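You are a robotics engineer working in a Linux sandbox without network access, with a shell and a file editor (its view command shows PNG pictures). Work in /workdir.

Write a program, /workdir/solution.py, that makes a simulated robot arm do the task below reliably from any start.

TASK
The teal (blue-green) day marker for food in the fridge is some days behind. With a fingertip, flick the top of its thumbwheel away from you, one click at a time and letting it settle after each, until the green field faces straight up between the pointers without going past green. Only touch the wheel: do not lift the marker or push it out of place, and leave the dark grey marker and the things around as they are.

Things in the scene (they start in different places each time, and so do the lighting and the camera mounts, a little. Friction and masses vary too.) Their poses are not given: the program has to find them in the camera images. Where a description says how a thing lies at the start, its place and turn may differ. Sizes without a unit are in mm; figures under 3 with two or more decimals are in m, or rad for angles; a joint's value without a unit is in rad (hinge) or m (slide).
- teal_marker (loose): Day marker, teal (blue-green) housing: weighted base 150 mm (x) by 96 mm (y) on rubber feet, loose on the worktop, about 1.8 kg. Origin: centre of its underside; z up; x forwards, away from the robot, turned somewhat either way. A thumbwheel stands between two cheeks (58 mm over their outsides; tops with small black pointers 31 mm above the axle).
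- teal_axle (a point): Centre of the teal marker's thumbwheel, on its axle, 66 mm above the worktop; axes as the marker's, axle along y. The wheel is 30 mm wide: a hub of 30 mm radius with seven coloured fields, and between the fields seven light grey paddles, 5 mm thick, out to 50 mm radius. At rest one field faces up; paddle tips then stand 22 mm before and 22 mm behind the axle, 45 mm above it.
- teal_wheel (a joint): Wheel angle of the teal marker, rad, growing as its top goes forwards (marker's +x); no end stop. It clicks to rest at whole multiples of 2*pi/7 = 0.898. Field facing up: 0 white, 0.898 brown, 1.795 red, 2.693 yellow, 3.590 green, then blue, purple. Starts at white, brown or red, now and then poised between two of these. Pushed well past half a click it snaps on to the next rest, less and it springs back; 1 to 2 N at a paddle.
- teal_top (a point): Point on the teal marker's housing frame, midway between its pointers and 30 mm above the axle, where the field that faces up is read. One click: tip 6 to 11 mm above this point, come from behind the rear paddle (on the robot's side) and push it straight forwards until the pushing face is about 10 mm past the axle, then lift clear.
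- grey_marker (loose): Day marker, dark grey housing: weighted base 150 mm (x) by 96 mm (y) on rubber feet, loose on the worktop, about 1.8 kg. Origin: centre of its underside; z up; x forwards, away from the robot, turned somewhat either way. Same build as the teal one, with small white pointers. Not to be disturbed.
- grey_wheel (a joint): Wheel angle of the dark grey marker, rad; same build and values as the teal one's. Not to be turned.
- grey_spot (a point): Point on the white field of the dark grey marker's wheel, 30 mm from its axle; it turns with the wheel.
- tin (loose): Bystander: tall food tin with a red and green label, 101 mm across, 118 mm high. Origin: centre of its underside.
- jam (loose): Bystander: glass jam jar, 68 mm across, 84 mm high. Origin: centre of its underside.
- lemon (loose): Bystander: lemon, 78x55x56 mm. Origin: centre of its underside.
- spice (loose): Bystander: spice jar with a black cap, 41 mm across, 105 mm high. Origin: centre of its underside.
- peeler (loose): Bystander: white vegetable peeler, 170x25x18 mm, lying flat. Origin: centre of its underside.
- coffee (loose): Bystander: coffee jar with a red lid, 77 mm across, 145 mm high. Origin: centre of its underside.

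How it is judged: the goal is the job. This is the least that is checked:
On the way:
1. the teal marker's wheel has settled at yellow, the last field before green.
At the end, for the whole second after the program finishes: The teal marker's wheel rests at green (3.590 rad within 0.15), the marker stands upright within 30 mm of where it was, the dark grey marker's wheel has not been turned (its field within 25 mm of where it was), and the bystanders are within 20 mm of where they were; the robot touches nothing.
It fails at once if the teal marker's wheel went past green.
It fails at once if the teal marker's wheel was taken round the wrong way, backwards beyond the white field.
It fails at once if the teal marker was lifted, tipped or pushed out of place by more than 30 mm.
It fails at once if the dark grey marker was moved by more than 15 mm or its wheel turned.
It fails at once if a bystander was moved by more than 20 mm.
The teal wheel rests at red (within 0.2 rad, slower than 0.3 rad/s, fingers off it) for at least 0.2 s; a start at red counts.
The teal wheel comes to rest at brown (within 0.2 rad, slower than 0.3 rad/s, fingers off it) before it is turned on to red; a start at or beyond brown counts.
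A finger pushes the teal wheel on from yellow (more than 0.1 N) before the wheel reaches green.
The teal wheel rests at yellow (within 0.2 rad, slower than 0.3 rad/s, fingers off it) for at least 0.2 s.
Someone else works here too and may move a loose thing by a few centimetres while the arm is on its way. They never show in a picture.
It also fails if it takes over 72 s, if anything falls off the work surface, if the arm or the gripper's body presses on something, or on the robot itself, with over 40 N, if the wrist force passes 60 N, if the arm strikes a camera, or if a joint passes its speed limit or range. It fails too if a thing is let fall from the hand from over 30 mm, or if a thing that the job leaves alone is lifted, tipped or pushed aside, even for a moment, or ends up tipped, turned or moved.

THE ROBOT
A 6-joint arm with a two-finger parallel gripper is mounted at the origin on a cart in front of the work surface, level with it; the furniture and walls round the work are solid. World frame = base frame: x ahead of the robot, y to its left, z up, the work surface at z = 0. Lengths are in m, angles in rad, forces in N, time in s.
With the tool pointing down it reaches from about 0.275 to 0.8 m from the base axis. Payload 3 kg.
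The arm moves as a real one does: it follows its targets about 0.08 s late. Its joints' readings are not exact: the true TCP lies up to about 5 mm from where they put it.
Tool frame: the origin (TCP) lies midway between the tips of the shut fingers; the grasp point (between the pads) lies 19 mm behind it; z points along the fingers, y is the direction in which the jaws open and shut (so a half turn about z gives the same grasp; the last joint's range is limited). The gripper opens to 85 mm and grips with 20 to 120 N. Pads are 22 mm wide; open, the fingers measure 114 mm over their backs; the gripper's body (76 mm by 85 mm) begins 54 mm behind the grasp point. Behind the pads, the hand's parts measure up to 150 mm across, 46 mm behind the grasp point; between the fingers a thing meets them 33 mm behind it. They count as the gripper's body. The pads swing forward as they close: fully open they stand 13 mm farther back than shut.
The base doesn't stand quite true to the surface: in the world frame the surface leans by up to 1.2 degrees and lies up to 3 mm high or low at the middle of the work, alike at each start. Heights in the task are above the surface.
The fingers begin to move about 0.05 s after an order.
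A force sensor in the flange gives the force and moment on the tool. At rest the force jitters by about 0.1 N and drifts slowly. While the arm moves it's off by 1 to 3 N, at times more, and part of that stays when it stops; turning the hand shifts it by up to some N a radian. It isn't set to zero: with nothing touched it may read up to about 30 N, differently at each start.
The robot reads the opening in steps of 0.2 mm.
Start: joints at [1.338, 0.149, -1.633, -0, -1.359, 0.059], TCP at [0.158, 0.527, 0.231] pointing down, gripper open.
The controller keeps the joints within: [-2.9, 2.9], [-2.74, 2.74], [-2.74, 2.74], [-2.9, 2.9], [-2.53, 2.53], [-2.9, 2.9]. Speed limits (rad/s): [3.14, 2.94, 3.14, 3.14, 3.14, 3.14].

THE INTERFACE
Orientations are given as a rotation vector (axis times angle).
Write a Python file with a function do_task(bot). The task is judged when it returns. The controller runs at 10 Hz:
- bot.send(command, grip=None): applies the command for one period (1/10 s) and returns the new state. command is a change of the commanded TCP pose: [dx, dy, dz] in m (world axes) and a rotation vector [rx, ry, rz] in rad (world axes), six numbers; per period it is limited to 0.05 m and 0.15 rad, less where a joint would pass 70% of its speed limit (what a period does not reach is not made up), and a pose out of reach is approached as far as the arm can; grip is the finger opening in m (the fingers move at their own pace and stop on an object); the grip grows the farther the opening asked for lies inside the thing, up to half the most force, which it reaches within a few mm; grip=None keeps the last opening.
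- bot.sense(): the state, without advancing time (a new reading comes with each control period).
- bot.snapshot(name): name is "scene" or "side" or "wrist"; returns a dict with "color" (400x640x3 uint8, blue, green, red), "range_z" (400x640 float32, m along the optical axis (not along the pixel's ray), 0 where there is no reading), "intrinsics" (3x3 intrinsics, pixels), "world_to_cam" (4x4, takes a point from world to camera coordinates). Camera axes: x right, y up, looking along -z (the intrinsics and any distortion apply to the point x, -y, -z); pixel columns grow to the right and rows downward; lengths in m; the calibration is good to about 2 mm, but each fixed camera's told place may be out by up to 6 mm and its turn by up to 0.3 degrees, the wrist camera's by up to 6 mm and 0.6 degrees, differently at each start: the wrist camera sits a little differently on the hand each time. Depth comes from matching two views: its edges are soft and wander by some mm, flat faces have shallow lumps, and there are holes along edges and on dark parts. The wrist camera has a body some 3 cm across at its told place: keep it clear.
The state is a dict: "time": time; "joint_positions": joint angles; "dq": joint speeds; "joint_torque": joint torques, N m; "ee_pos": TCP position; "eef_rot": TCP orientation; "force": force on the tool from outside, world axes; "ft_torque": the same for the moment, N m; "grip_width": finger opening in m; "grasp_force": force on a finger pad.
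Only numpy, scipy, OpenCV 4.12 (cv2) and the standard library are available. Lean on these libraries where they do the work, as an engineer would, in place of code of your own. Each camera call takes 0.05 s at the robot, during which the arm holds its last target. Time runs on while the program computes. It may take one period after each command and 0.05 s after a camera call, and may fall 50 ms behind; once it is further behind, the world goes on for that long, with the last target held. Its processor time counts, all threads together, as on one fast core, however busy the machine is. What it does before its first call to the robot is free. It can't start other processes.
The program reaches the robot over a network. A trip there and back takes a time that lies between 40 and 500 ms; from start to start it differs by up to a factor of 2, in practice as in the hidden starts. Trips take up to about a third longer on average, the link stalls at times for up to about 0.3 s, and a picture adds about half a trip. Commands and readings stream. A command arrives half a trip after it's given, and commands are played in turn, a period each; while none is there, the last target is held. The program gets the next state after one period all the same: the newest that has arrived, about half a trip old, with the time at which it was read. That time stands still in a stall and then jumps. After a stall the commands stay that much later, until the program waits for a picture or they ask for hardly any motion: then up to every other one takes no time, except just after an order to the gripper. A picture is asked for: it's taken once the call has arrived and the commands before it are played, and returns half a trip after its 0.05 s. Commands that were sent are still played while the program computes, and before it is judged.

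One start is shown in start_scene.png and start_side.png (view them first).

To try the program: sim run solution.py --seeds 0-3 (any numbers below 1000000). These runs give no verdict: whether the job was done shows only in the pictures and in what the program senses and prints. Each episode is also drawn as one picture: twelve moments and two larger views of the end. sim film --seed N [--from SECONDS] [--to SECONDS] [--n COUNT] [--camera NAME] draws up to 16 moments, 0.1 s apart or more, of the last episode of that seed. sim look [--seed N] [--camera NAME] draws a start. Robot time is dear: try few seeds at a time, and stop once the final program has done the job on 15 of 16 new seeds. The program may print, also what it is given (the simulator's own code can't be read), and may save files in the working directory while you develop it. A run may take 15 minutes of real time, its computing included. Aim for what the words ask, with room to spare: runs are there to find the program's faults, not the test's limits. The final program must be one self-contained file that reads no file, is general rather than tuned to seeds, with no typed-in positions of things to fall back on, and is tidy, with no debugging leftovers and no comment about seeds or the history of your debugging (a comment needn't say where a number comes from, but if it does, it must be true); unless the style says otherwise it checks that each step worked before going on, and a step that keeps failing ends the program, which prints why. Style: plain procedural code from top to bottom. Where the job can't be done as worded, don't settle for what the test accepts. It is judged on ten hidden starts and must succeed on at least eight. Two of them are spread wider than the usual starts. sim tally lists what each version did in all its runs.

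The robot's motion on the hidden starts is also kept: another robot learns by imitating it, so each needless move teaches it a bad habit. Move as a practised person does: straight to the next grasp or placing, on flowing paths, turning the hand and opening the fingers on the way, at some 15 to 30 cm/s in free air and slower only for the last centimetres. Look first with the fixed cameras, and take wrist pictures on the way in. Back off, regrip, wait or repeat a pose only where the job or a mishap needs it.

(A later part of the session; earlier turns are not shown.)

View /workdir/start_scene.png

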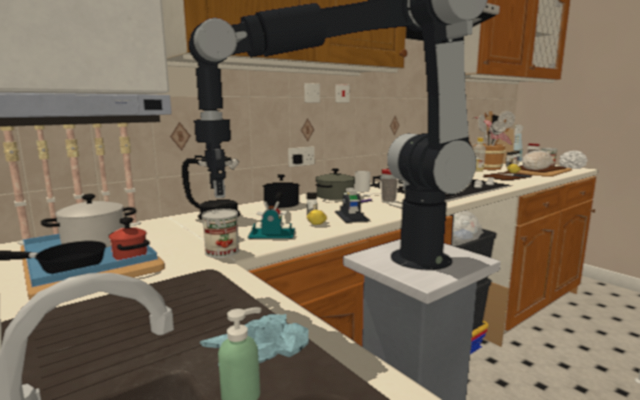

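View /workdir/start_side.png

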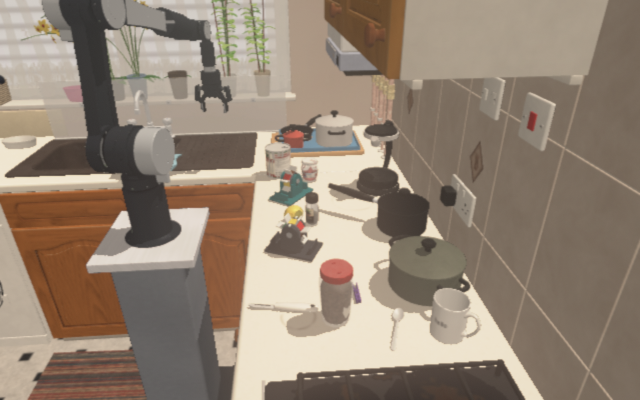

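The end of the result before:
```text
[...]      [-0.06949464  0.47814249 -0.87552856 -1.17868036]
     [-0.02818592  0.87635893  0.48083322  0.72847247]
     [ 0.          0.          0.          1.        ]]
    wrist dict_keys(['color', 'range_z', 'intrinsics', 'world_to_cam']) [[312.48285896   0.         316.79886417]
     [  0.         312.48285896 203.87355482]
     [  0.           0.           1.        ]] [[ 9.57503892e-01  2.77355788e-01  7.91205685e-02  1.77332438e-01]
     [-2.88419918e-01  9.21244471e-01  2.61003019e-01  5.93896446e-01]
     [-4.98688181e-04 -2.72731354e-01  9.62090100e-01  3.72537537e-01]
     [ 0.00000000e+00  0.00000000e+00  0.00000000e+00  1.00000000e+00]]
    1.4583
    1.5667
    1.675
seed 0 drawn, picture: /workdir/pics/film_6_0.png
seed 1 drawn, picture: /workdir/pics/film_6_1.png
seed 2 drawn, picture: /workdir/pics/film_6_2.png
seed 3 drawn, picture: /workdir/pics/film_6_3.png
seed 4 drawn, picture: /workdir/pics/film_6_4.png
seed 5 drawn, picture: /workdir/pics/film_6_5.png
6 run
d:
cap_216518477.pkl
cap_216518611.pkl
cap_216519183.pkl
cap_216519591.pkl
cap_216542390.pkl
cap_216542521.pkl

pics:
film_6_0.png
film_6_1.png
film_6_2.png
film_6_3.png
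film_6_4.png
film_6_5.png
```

```bash
cd /workdir; cat > v.py <<'E'
import numpy as np,pickle,glob,cv2
def cloud(s):
    K=s['intrinsics'];z=s['range_z'];v,u=np.indices(z.shape)
    p=np.stack([(u-K[0,2])/K[0,0]*z,-(v-K[1,2])/K[1,1]*z,-z],-1)
    T=np.linalg.inv(s['world_to_cam']);return p@T[:3,:3].T+T[:3,3]
if __name__=='__main__':
  rows=[];tops=[]
  for f in sorted(glob.glob('d/cap*')):
    o=pickle.load(open(f,'rb'))
    a=cv2.resize(o['scene']['color'][160:280,190:410],None,fx=3,fy=3,interpolation=cv2.INTER_CUBIC)
    b=cv2.resize(o['side']['color'][140:320,220:400],None,fx=2,fy=2,interpolation=cv2.INTER_CUBIC)
    rows.append(np.hstack([a,b]))
    im=np.zeros((500,500,3),np.uint8)
    for n in('scene','side'):
        P=cloud(o[n]).reshape(-1,3);C=o[n]['color'].reshape(-1,3)
        k=(P[:,2]<.3)&(P[:,2]>-.02)&(o[n]['range_z'].ravel()>0);P=P[k];C=C[k];i=np.argsort(P[:,2])
        for p,c in zip(P[i],C[i]):
            cv2.circle(im,(int((.5-p[1])*500),int((1-p[0])*500)),1,c.tolist(),-1)
    tops.append(im)
  cv2.imwrite('a.png',np.vstack([np.hstack(rows[i:i+2]) for i in(0,2,4)]))
  cv2.imwrite('b.png',np.vstack([np.hstack(tops[:3]),np.hstack(tops[3:])]))
  cv2.imwrite('c.png',o['wrist']['color'])
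E
python3 v.py
```

View /workdir/a.png

View /workdir/b.png

View /workdir/c.png

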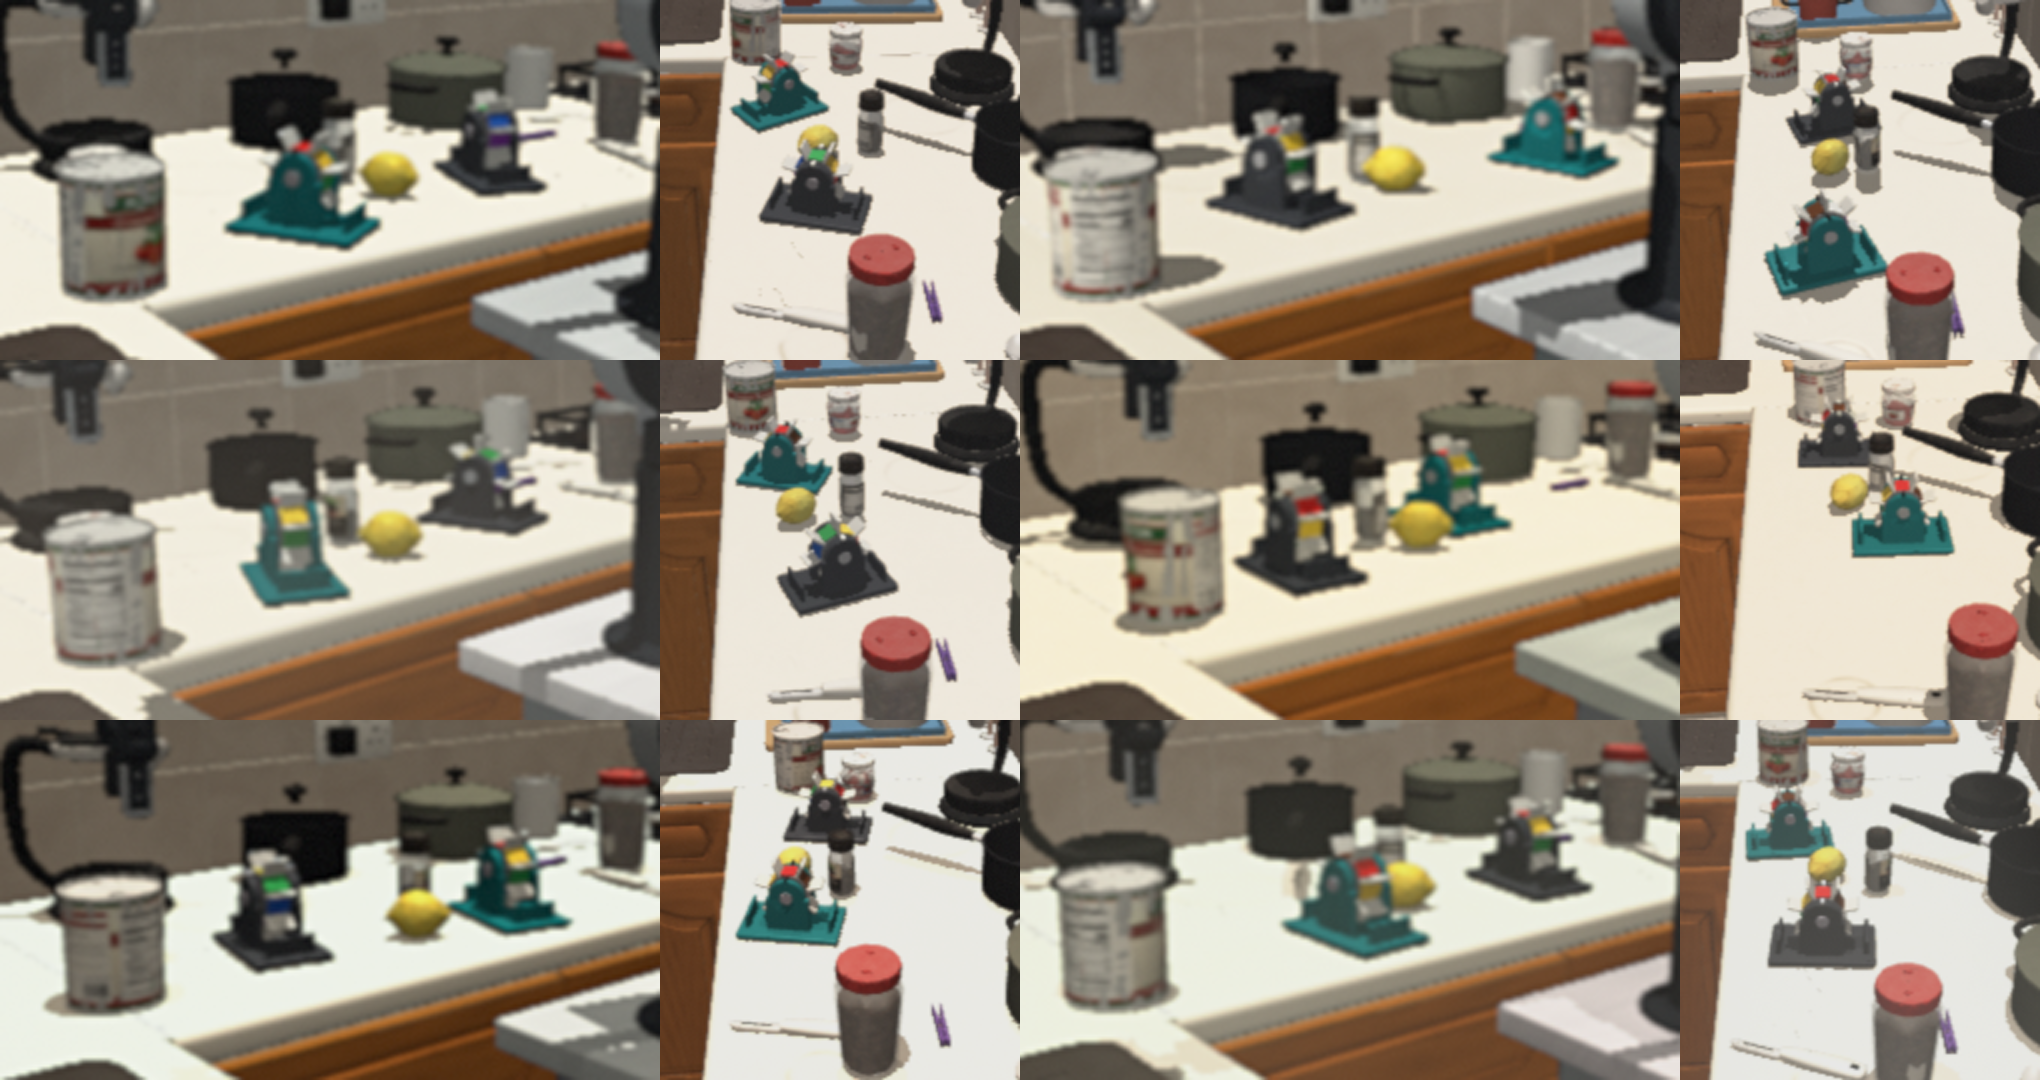

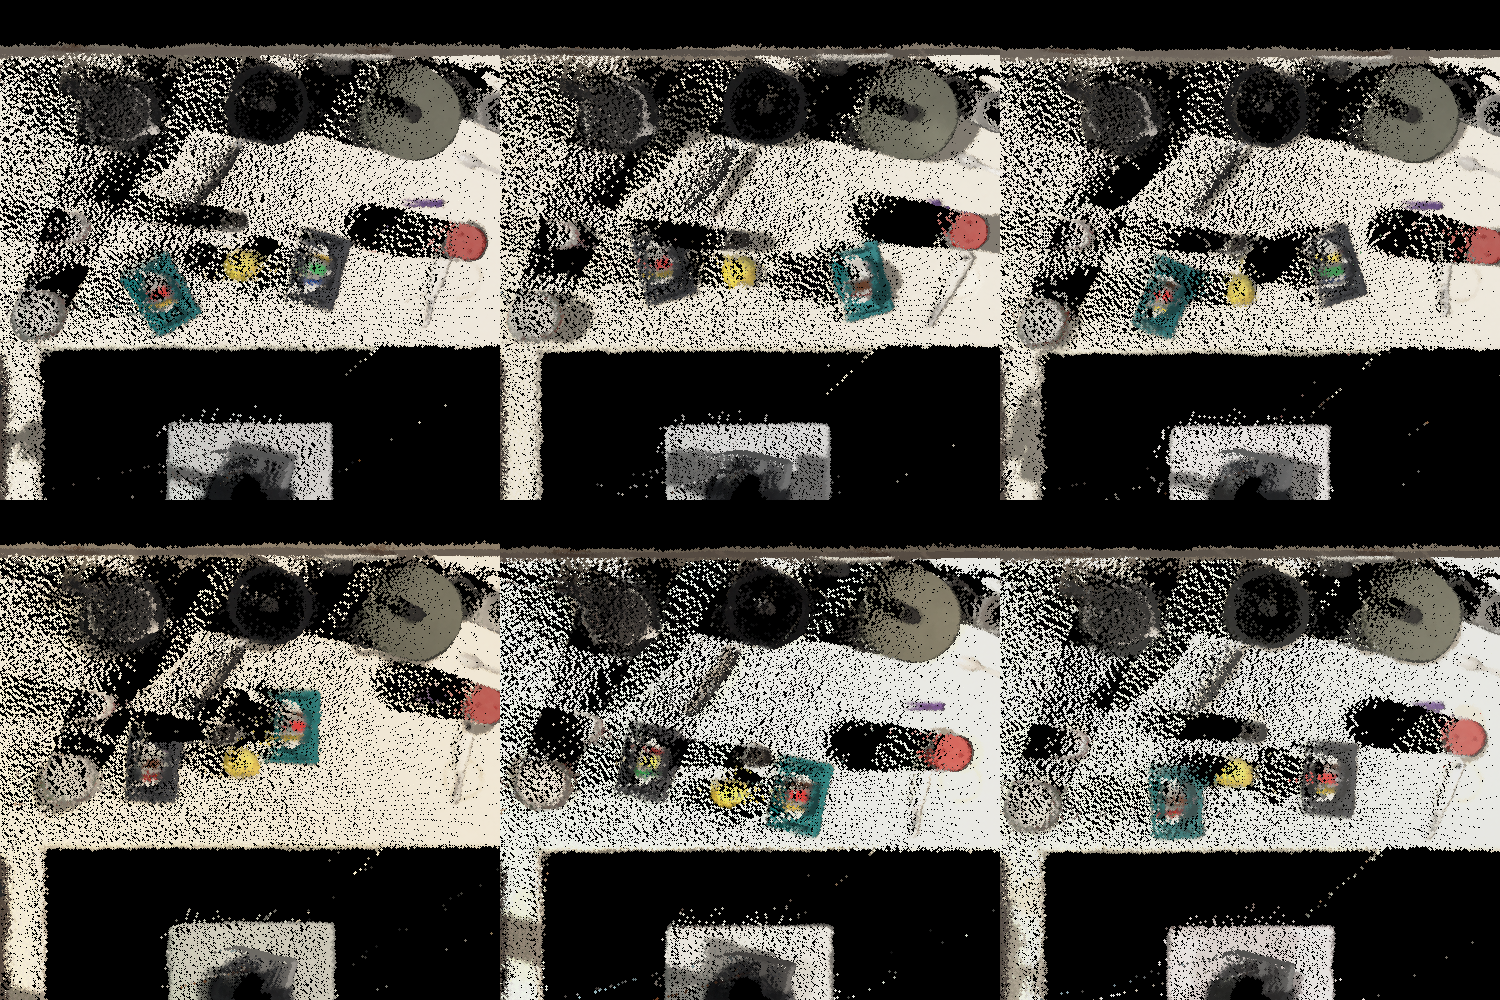

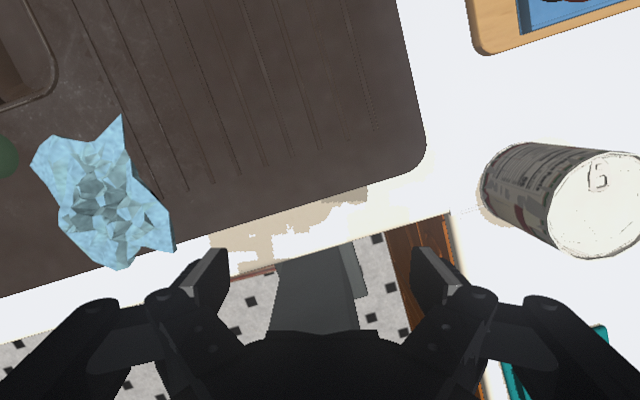

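```bash
cd /workdir; cat > t.py <<'E'
from v import *
for f in sorted(glob.glob('d/cap*')):
    o=pickle.load(open(f,'rb'))
    for n in('scene','side'):
        s=o[n];P=cloud(s);h=cv2.cvtColor(s['color'],cv2.COLOR_BGR2HSV)
        k=(s['range_z']>0)&(P[...,0]>.28)&(P[...,0]<.75)&(abs(P[...,1])<.45)&(P[...,2]<.12)&(P[...,2]>-.02)&(h[...,0]>78)&(h[...,0]<102)&(h[...,1]>70)&(h[...,2]>30)
        print(n,k.sum(),np.percentile(h[k],[5,50,95],axis=0).T.tolist(),cv2.minAreaRect((P[k][:,:2]*1000).astype('f4')))
for n in('scene','side'):
    P=cloud(o[n])[o[n]['range_z']>0]
    for y in np.arange(-.6,.7,.2):
        k=(P[:,0]>.45)&(P[:,0]<.85)&(P[:,2]>.3)&(abs(P[:,1]-y)<.1)
        if k.sum()>20: print(n,round(y,1),np.percentile(P[k,0],1),np.percentile(P[k,2],1))
E
python3 t.py
cat > cap2.py <<'E'
import numpy as np, pickle, time, cv2
from scipy.spatial.transform import Rotation as Ro
def cloud(s):
    K=s['intrinsics'];z=s['range_z'];v,u=np.indices(z.shape)
    p=np.stack([(u-K[0,2])/K[0,0]*z,-(v-K[1,2])/K[1,1]*z,-z],-1)
    T=np.linalg.inv(s['world_to_cam']);return p@T[:3,:3].T+T[:3,3]
def do_task(bot):
    st=bot.sense(); s=bot.snapshot('side')
    P=cloud(s);h=cv2.cvtColor(s['color'],cv2.COLOR_BGR2HSV)
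    k=(s['range_z']>0)&(P[...,0]>.28)&(P[...,0]<.75)&(abs(P[...,1])<.45)&(P[...,2]<.03)&(P[...,2]>-.02)&(h[...,0]>78)&(h[...,0]<102)&(h[...,1]>70)&(h[...,2]>30)
    Q=P[k][:,:2];Q=Q[np.linalg.norm(Q-np.median(Q,0),axis=1)<.11]
    c,wh,a=cv2.minAreaRect((Q*1000).astype('f4'));c=np.array(c)/1000;a=np.radians((a+45)%90-45);print(c,wh,a)
    cur=[st['ee_pos'].copy(),Ro.from_rotvec(st['eef_rot'])]
    R=Ro.from_euler('z',a)*Ro.from_euler('x',np.pi)
    def go(p,n):
        dp=p-cur[0];dr=(R*cur[1].inv()).as_rotvec();u=np.linspace(0,1,n+1);u=3*u*u-2*u**3
        for d in np.diff(u): bot.send(np.r_[dp*d,dr*d],0.)
        cur[:]=p,R
    out=[]
    e=np.array([np.cos(a),np.sin(a),0])
    for x,z,n in((-.05,.2,30),(-.05,.16,6),(-.05,.13,6),(0,.13,6)):
        go(np.r_[c,z]+x*e,n)
        w0=bot.snapshot('wrist')
        for i in range(5): st=bot.send([0]*6)
        w=bot.snapshot('wrist');out.append((w0,w,st));print(st['ee_pos']-cur[0],st['joint_positions'],st['grip_width'],st['force'])
    pickle.dump((c,a,out),open('/workdir/d/w_%d.pkl'%(time.time()*1000%1e9),'wb'))
E
sim run cap2.py --seeds 0-1
```

```text
scene 707 [[88.0, 90.0, 91.0], [99.20000000000002, 191.0, 206.0], [56.0, 65.0, 118.0]] ((411.1293029785156, 176.8405303955078), (137.19317626953125, 109.01104736328125), 31.478857040405273)
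side 666 [[89.0, 90.0, 91.0], [96.0, 148.0, 156.0], [60.0, 71.0, 119.0]] ((399.76434326171875, 191.34197998046875), (139.32754516601562, 142.35426330566406), 30.278959274291992)
scene 462 [[88.0, 90.0, 91.0], [88.0, 190.0, 201.0], [60.0, 99.0, 120.0]] ((431.6148681640625, -214.39483642578125), (143.8448028564453, 85.53012084960938), 17.904767990112305)
side 1333 [[89.0, 90.0, 91.0], [99.0, 147.0, 154.0], [63.0, 74.0, 134.0]] ((438.03558349609375, -221.17196655273438), (145.63336181640625, 107.31842041015625), 16.281158447265625)
scene 393 [[85.0, 88.0, 90.0], [75.0, 93.0, 128.0], [84.0, 98.0, 127.0]] ((395.77886962890625, 172.26943969726562), (88.15686798095703, 138.3166046142578), 67.24527740478516)
side 664 [[89.0, 91.0, 91.0], [94.0, 147.5, 156.0], [66.0, 72.0, 121.0]] ((401.2625732421875, 154.9622039794922), (106.40188598632812, 145.13819885253906), 67.05278778076172)
scene 247 [[82.3, 88.0, 89.0], [80.6, 186.0, 203.0], [65.3, 74.0, 99.69999999999999]] ((540.26318359375, -95.3263168334961), (98.5481185913086, 151.72409057617188), 78.31893920898438)
side 1006 [[86.0, 88.0, 89.0], [92.0, 152.0, 156.0], [71.0, 93.0, 123.0]] ((546.5899658203125, -91.95928955078125), (100.50347137451172, 143.86495971679688), 88.861328125)
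scene 405 [[85.2, 89.0, 90.0], [88.2, 198.0, 218.79999999999995], [43.0, 62.0, 118.79999999999995]] ((422.60308837890625, -93.68567657470703), (96.24140930175781, 186.09121704101562), 81.06456756591797)
side 1051 [[87.0, 89.0, 89.0], [96.5, 151.0, 157.0], [61.0, 87.0, 134.0]] ((411.25299072265625, -86.30592346191406), (133.89926147460938, 146.9586639404297), 77.34859466552734)
scene 553 [[83.0, 86.0, 89.0], [75.0, 93.0, 139.0], [73.0, 85.0, 126.0]] ((390.58917236328125, 152.3069610595703), (101.90242004394531, 139.60391235351562), 88.37153625488281)
side 357 [[87.0, 88.0, 89.0], [73.0, 101.0, 118.0], [90.0, 121.0, 137.0]] ((396.74920654296875, 122.58566284179688), (141.6222686767578, 114.8938217163086), 4.574080467224121)
scene -0.6 0.4955541459902931 0.5791618348346778
scene -0.4 0.5801915741160574 0.57002975859371
scene -0.2 0.5684320110091623 0.5684903120521255
scene 0.0 0.5596132251094019 0.5647990942227072
scene 0.2 0.5482028005649486 0.34059779286795155
scene 0.4 0.5724873434009716 0.39054405572309
scene 0.6 0.6371743724973449 0.3644893041482097
side -0.6 0.5663643048907455 0.5812624264721031
side -0.4 0.5767311503336416 0.5354725423101203
side -0.2 0.5856921826259801 0.5117976863679576
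side 0.0 0.5605089963148349 0.4217090009371006
side 0.2 0.5813794580575183 0.4598610158000656
side 0.4 0.5875268882006968 0.3686510291055488
side 0.6 0.6140500028186022 0.3250938633648193
seed 0: ran (12.91 s)
  peaks (forces smoothed over 0.04 s; joint_speed as a share of its limit): {'wrist_N': 1.03, 'joint_speed': 0.14}
  printed:
    [0.4023681 0.1565538] (100.98300170898438, 146.42202758789062) -0.39423106511579226
    [2.11554283e-04 7.84789216e-06 6.11325945e-04] [ 5.40452111e-01 -2.45581561e-01 -2.07583551e+00 -1.00173801e-03
     -1.31060151e+00  9.35576580e-01] 0.0 [ 10.11396896   5.88088468 -20.4708746 ]
    [-2.43699679e-07 -2.78095965e-04 -6.10502767e-05] [ 5.40444569e-01 -2.07535454e-01 -2.12911687e+00 -1.47580810e-03
     -1.22078052e+00  9.35576160e-01] 0.0 [ 10.35536509   5.87342428 -20.27526609]
    [-0.00016711  0.00032872  0.00020229] [ 5.41939796e-01 -1.72360698e-01 -2.16293647e+00 -1.46891758e-03
     -1.15124077e+00  9.35588185e-01] 0.0 [ 10.0194639    5.42545318 -19.78056579]
    [-1.14730834e-05 -1.30769756e-04 -1.84413415e-04] [ 4.45862649e-01 -7.31200797e-02 -2.07435892e+00 -6.85258411e-05
     -1.14127469e+00  8.41653397e-01] 0.0 [  9.98063227   5.79140056 -19.98736093]
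seed 1: ran (13.32 s)
  peaks (forces smoothed over 0.04 s; joint_speed as a share of its limit): {'wrist_N': 1.27, 'joint_speed': 0.28}
  printed:
    [ 0.54678394 -0.09275296] (91.6211929321289, 145.662109375) -0.05303512205421948
    [-1.98642476e-05  2.38261044e-05  7.61496898e-04] [-1.15273573e-01  5.04709286e-02 -1.80164392e+00  7.94884970e-05
     -1.28818480e+00 -6.17904329e-02] 0.0 [ -2.97434604 -10.90753393  -5.4678365 ]
    [2.14230197e-04 1.75136917e-06 3.68282862e-04] [-1.15254760e-01  8.65180040e-02 -1.84813163e+00  6.66336717e-05
     -1.20604277e+00 -6.17941350e-02] 0.0 [ -2.55272573 -11.19188527  -4.99753158]
    [-1.75490374e-04  2.96836369e-05  1.91388968e-04] [-1.15283355e-01  1.18160400e-01 -1.87871354e+00  5.91804317e-05
     -1.14437748e+00 -6.17855629e-02] 0.0 [ -2.67923717 -11.31634381  -4.74556421]
    [ 0.00027315  0.00025224 -0.00037731] [-1.09183187e-01  2.44558476e-01 -1.73492475e+00  7.15476616e-05
     -1.16251174e+00 -5.62065304e-02] 0.0 [ -2.15539836 -11.53856389  -5.08492116]
seed 0 drawn, picture: /workdir/pics/film_8_0.png
seed 1 drawn, picture: /workdir/pics/film_8_1.png
2 run
```

```bash
cd /workdir; cat > t.py <<'E'
from v import *
rows=[]
for f in sorted(glob.glob('d/w_*')):
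    c,a,out=pickle.load(open(f,'rb'))
    rows.append(np.hstack([o[1]['color'] for o in out[:3]]))
    rows.append(np.hstack([cv2.applyColorMap(np.clip((o[1]['range_z']-.1)/.28*255,0,255).astype('u1'),cv2.COLORMAP_TURBO)*(o[1]['range_z']>0)[...,None] for o in out[:3]]))
    for o in out: print(np.linalg.inv(o[0]['world_to_cam'])[:3,3]-np.linalg.inv(o[1]['world_to_cam'])[:3,3], o[1]['range_z'][o[1]['range_z']>0].min())
cv2.imwrite('a.png',np.vstack(rows))
E
python3 t.py
```

View /workdir/a.png

View /workdir/pics/film_8_1.png

```text
[-0.00071402  0.0011839   0.00156368] 0.058814336
[-8.46811331e-05 -5.22978529e-05  2.04792558e-03] 0.059007876
[ 0.00027564 -0.00059693  0.00199192] 0.05915627
[-2.47630893e-03  1.41433463e-03 -4.64849922e-05] 0.058390792
[-0.00157418  0.00179919 -0.00045198] 0.05738193
[-3.64890401e-05  3.92130368e-06  1.69877216e-03] 0.05739004
[ 9.25584438e-05 -2.38345282e-05  2.11259741e-03] 0.057532255
[-2.50892467e-03  9.91125606e-05  4.81002651e-04] 0.05765268
```

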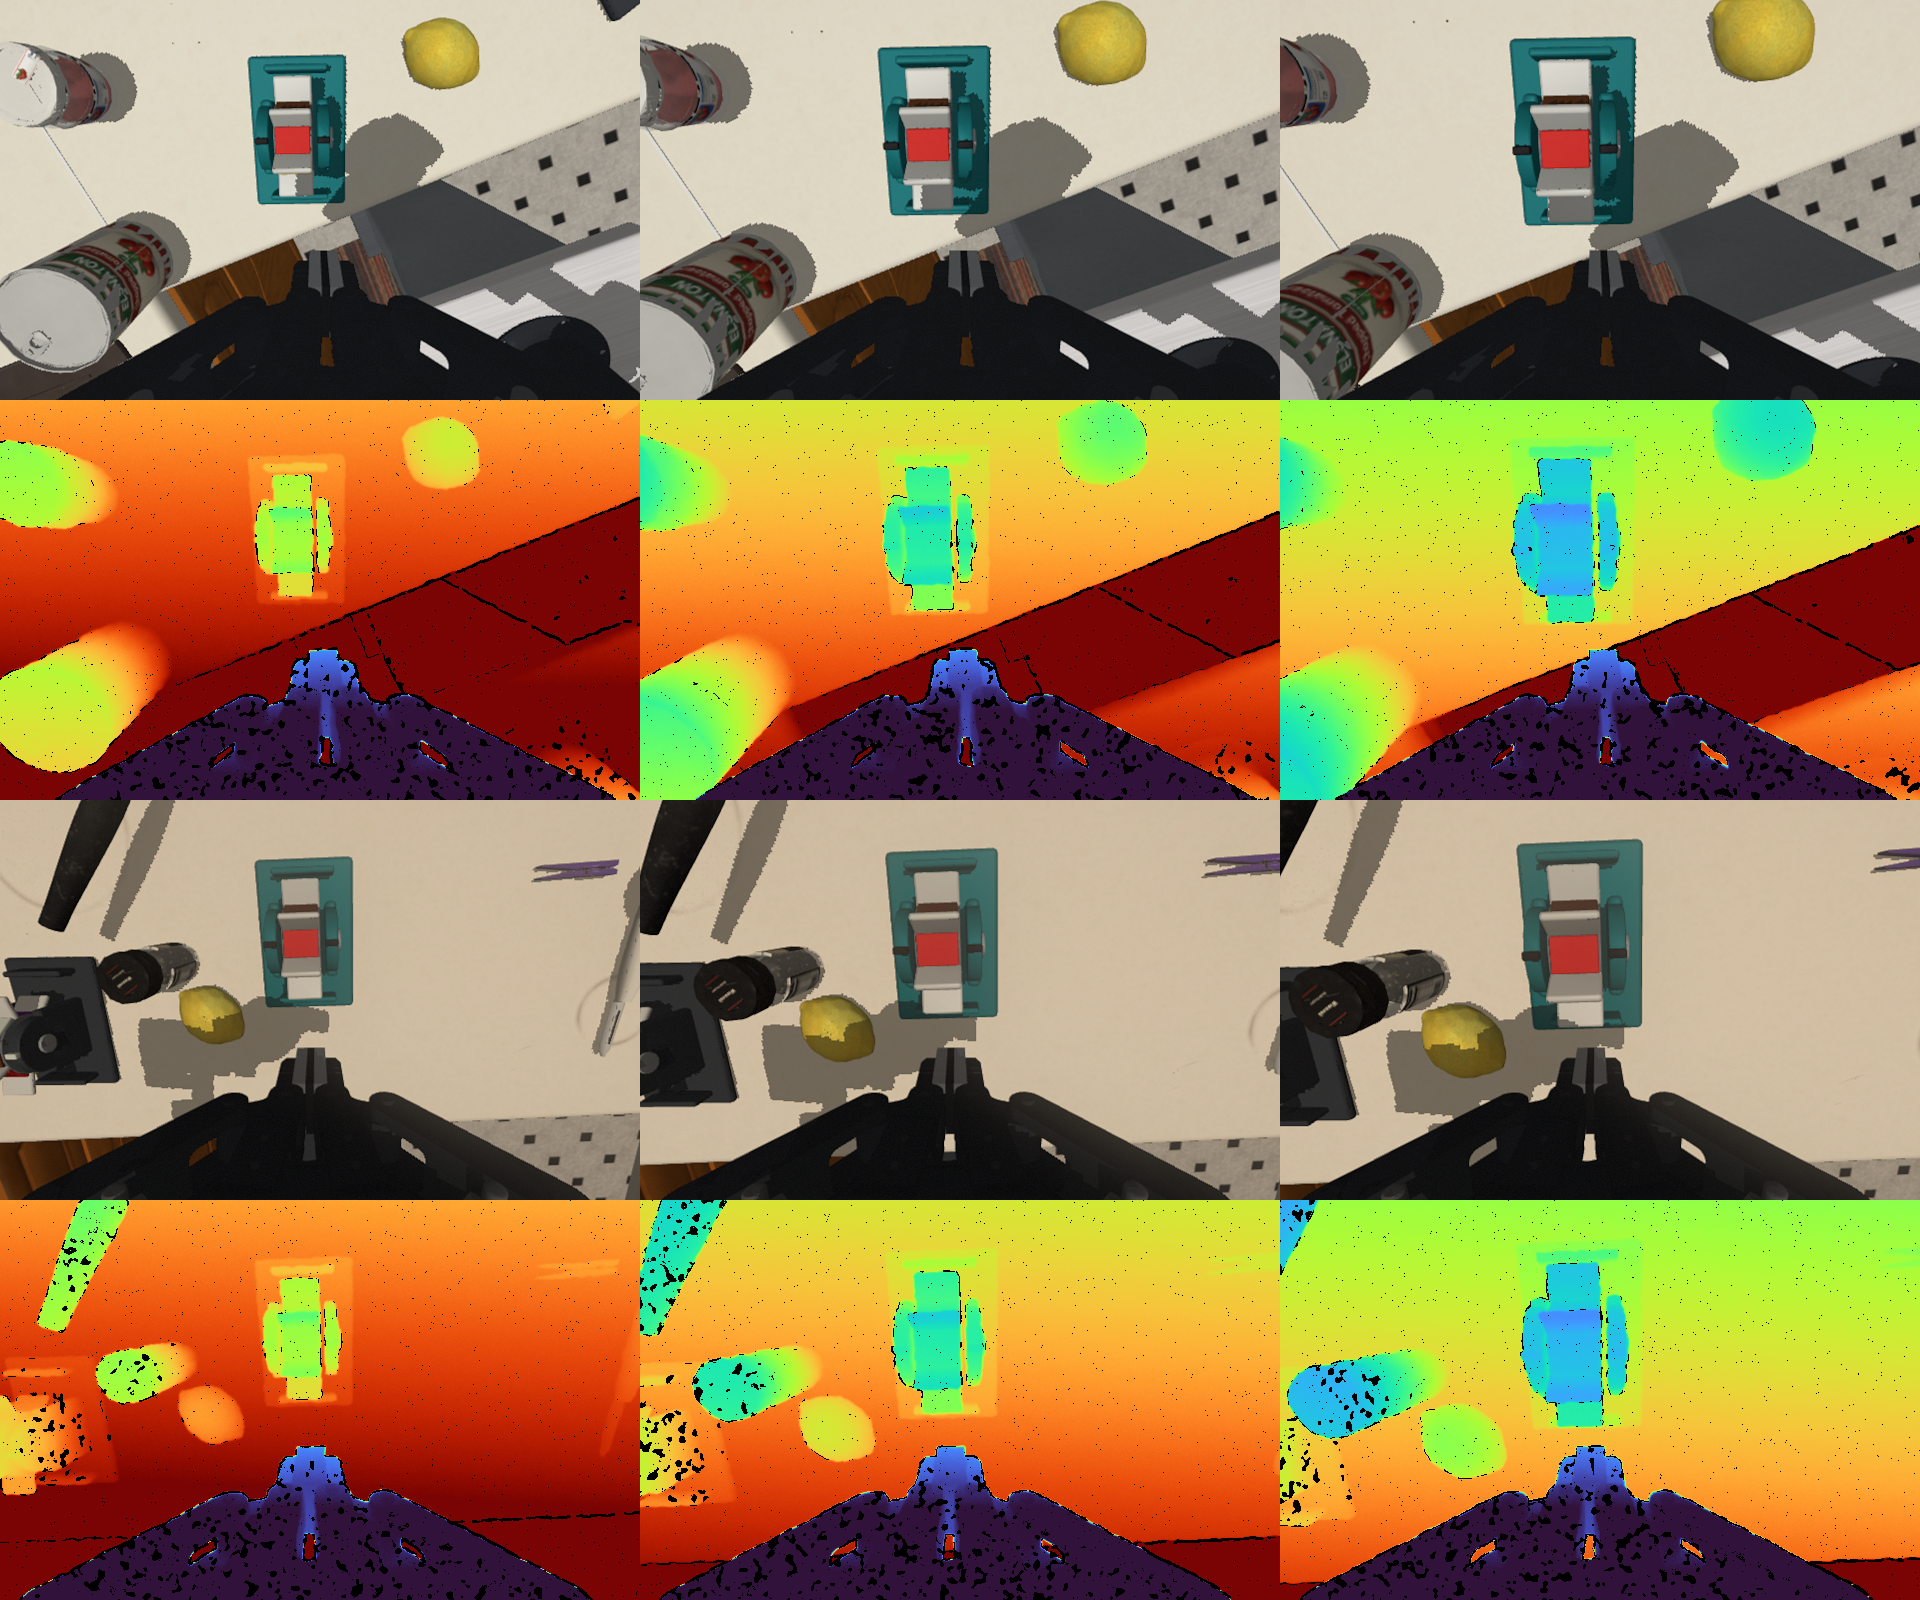

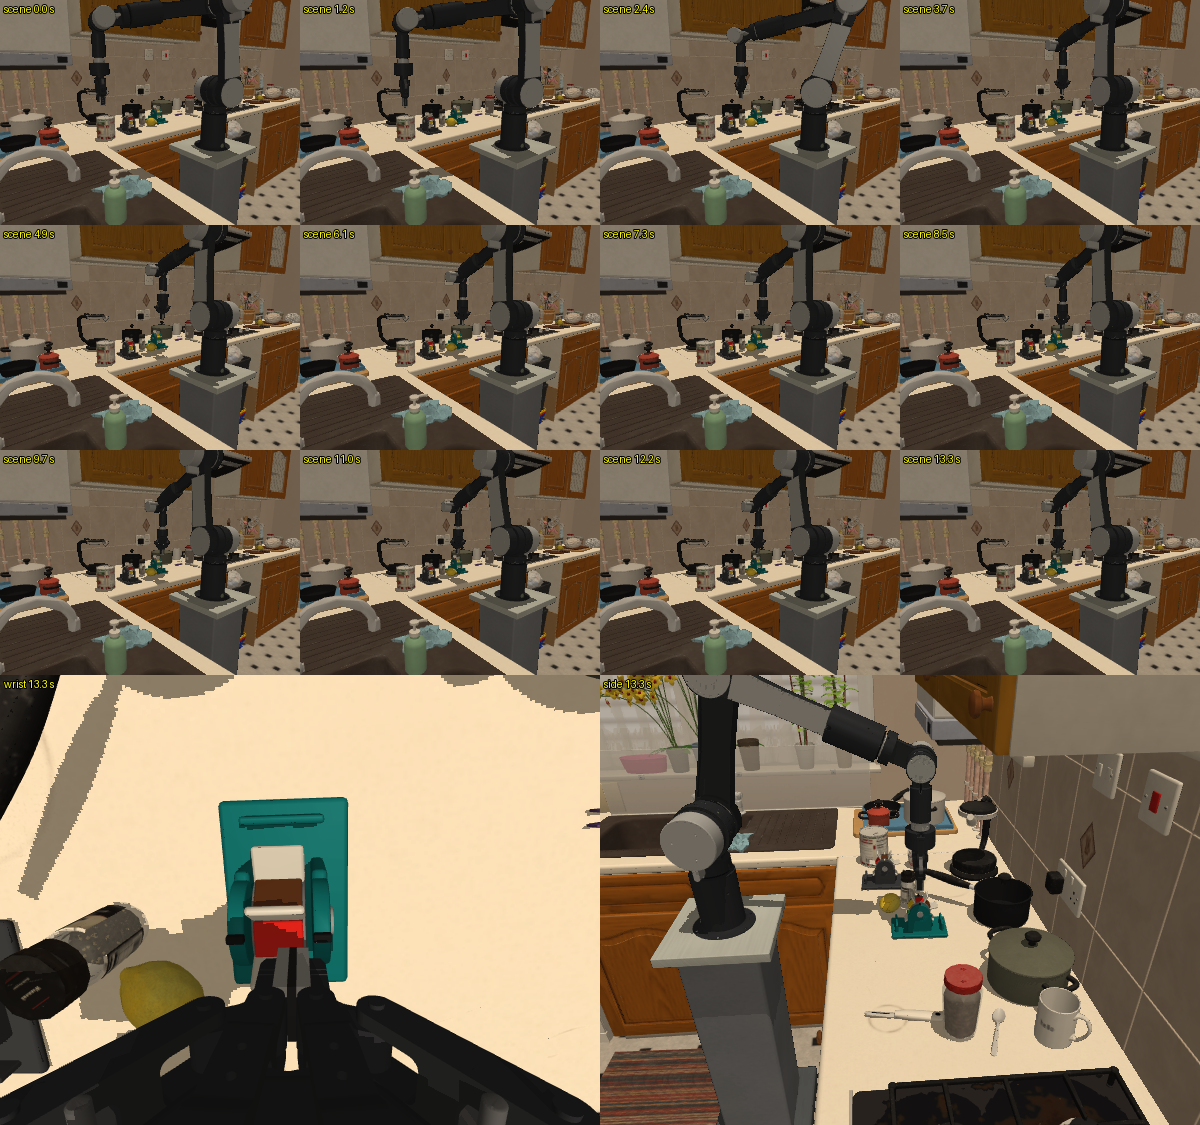

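```bash
cd /workdir; cat > t.py <<'E'
from v import *
from scipy.spatial.transform import Rotation as Ro
def plot(P,C,lim,sc):
    im=np.full((int((lim[3]-lim[2])*sc),int((lim[1]-lim[0])*sc),3),(255,200,255),np.uint8)
    for g in range(-200,200,10):
        cv2.line(im,(int((g-lim[0])*sc),0),(int((g-lim[0])*sc),2000),(200,150,200) if g else (0,0,255));cv2.line(im,(0,int((lim[3]-g)*sc)),(2000,int((lim[3]-g)*sc)),(200,150,200) if g else (0,0,255))
    for p,c in zip(P*1000,C): cv2.circle(im,(int((p[0]-lim[0])*sc),int((lim[3]-p[1])*sc)),1,c.tolist(),-1)
    return im
if __name__=='__main__':
  rows=[]
  for f in sorted(glob.glob('d/w_*')):
    c,a,out=pickle.load(open(f,'rb'))
    for j in (1,2):
        w0,s,st=out[j]
        P=cloud(s);h=cv2.cvtColor(s['color'],cv2.COLOR_BGR2HSV);ok=s['range_z']>0
        k=ok&(h[...,0]>78)&(h[...,0]<102)&(h[...,1]>60)&(P[...,2]<.03)
        cc,wh,aa=cv2.minAreaRect((P[k][:,:2]*1000).astype('f4'));aa=np.radians((aa+45)%90-45);print(cc,wh,aa)
        Q=Ro.from_euler('z',-aa).apply(P[ok]-np.r_[cc,0]/1000);C=s['color'][ok]
        k=(abs(Q[:,1])<.011)&(abs(Q[:,0])<.1)&(Q[:,2]<.125)
        i1=plot(Q[k][:,[0,2]],C[k],(-90,90,-10,125),3.5)
        k=(abs(Q[:,0])<.004)&(abs(Q[:,1])<.1)
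        i2=plot(Q[k][:,[1,2]],C[k],(-60,60,-10,125),3.5)
        T=Ro.from_rotvec(st['eef_rot']).inv().apply(P[ok]-st['ee_pos'])
        k=(abs(T[:,1])<.012)&(abs(T[:,0])<.03)&(T[:,2]<.02)
        i3=plot(T[k][:,[0,2]]*[1,-1],C[k],(-10,30,-15,52.5),7)
        k=(abs(T[:,1])<.03)&(abs(T[:,0])<.03)&(T[:,2]<.02)
        i4=plot(T[k][:,[1,2]]*[1,-1],C[k],(-25,25,-15,52.5),7)
        i5=cv2.resize(s['color'][235:294,295:340],None,fx=8,fy=8,interpolation=0)
        rows.append(np.hstack([i1,i2,i3,i4,i5]))
        print(Ro.from_rotvec(st['eef_rot']).inv().apply(np.linalg.inv(s['world_to_cam'])[:3,3]-st['ee_pos']))
  cv2.imwrite('a.png',np.vstack(rows))
E
python3 t.py
```

View /workdir/a.png

```text
(230.48477172851562, 95.4771957397461) (563.4249267578125, 169.6714324951172) 0.4069315471963256
[ 0.06990519 -0.00097236 -0.14186644]
(255.00875854492188, 110.61921691894531) (506.234375, 169.67440795898438) 0.3816091795769298
[ 0.06990727 -0.00096872 -0.1418642 ]
(527.7512817382812, 14.921844482421875) (162.85791015625, 315.45654296875) 0.18900480887903254
[ 0.0699035  -0.00096159 -0.14185631]
(513.780517578125, 29.468826293945312) (170.2763214111328, 360.9232177734375) 0.2777384402127873
[ 0.06991009 -0.00099111 -0.14185766]
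```

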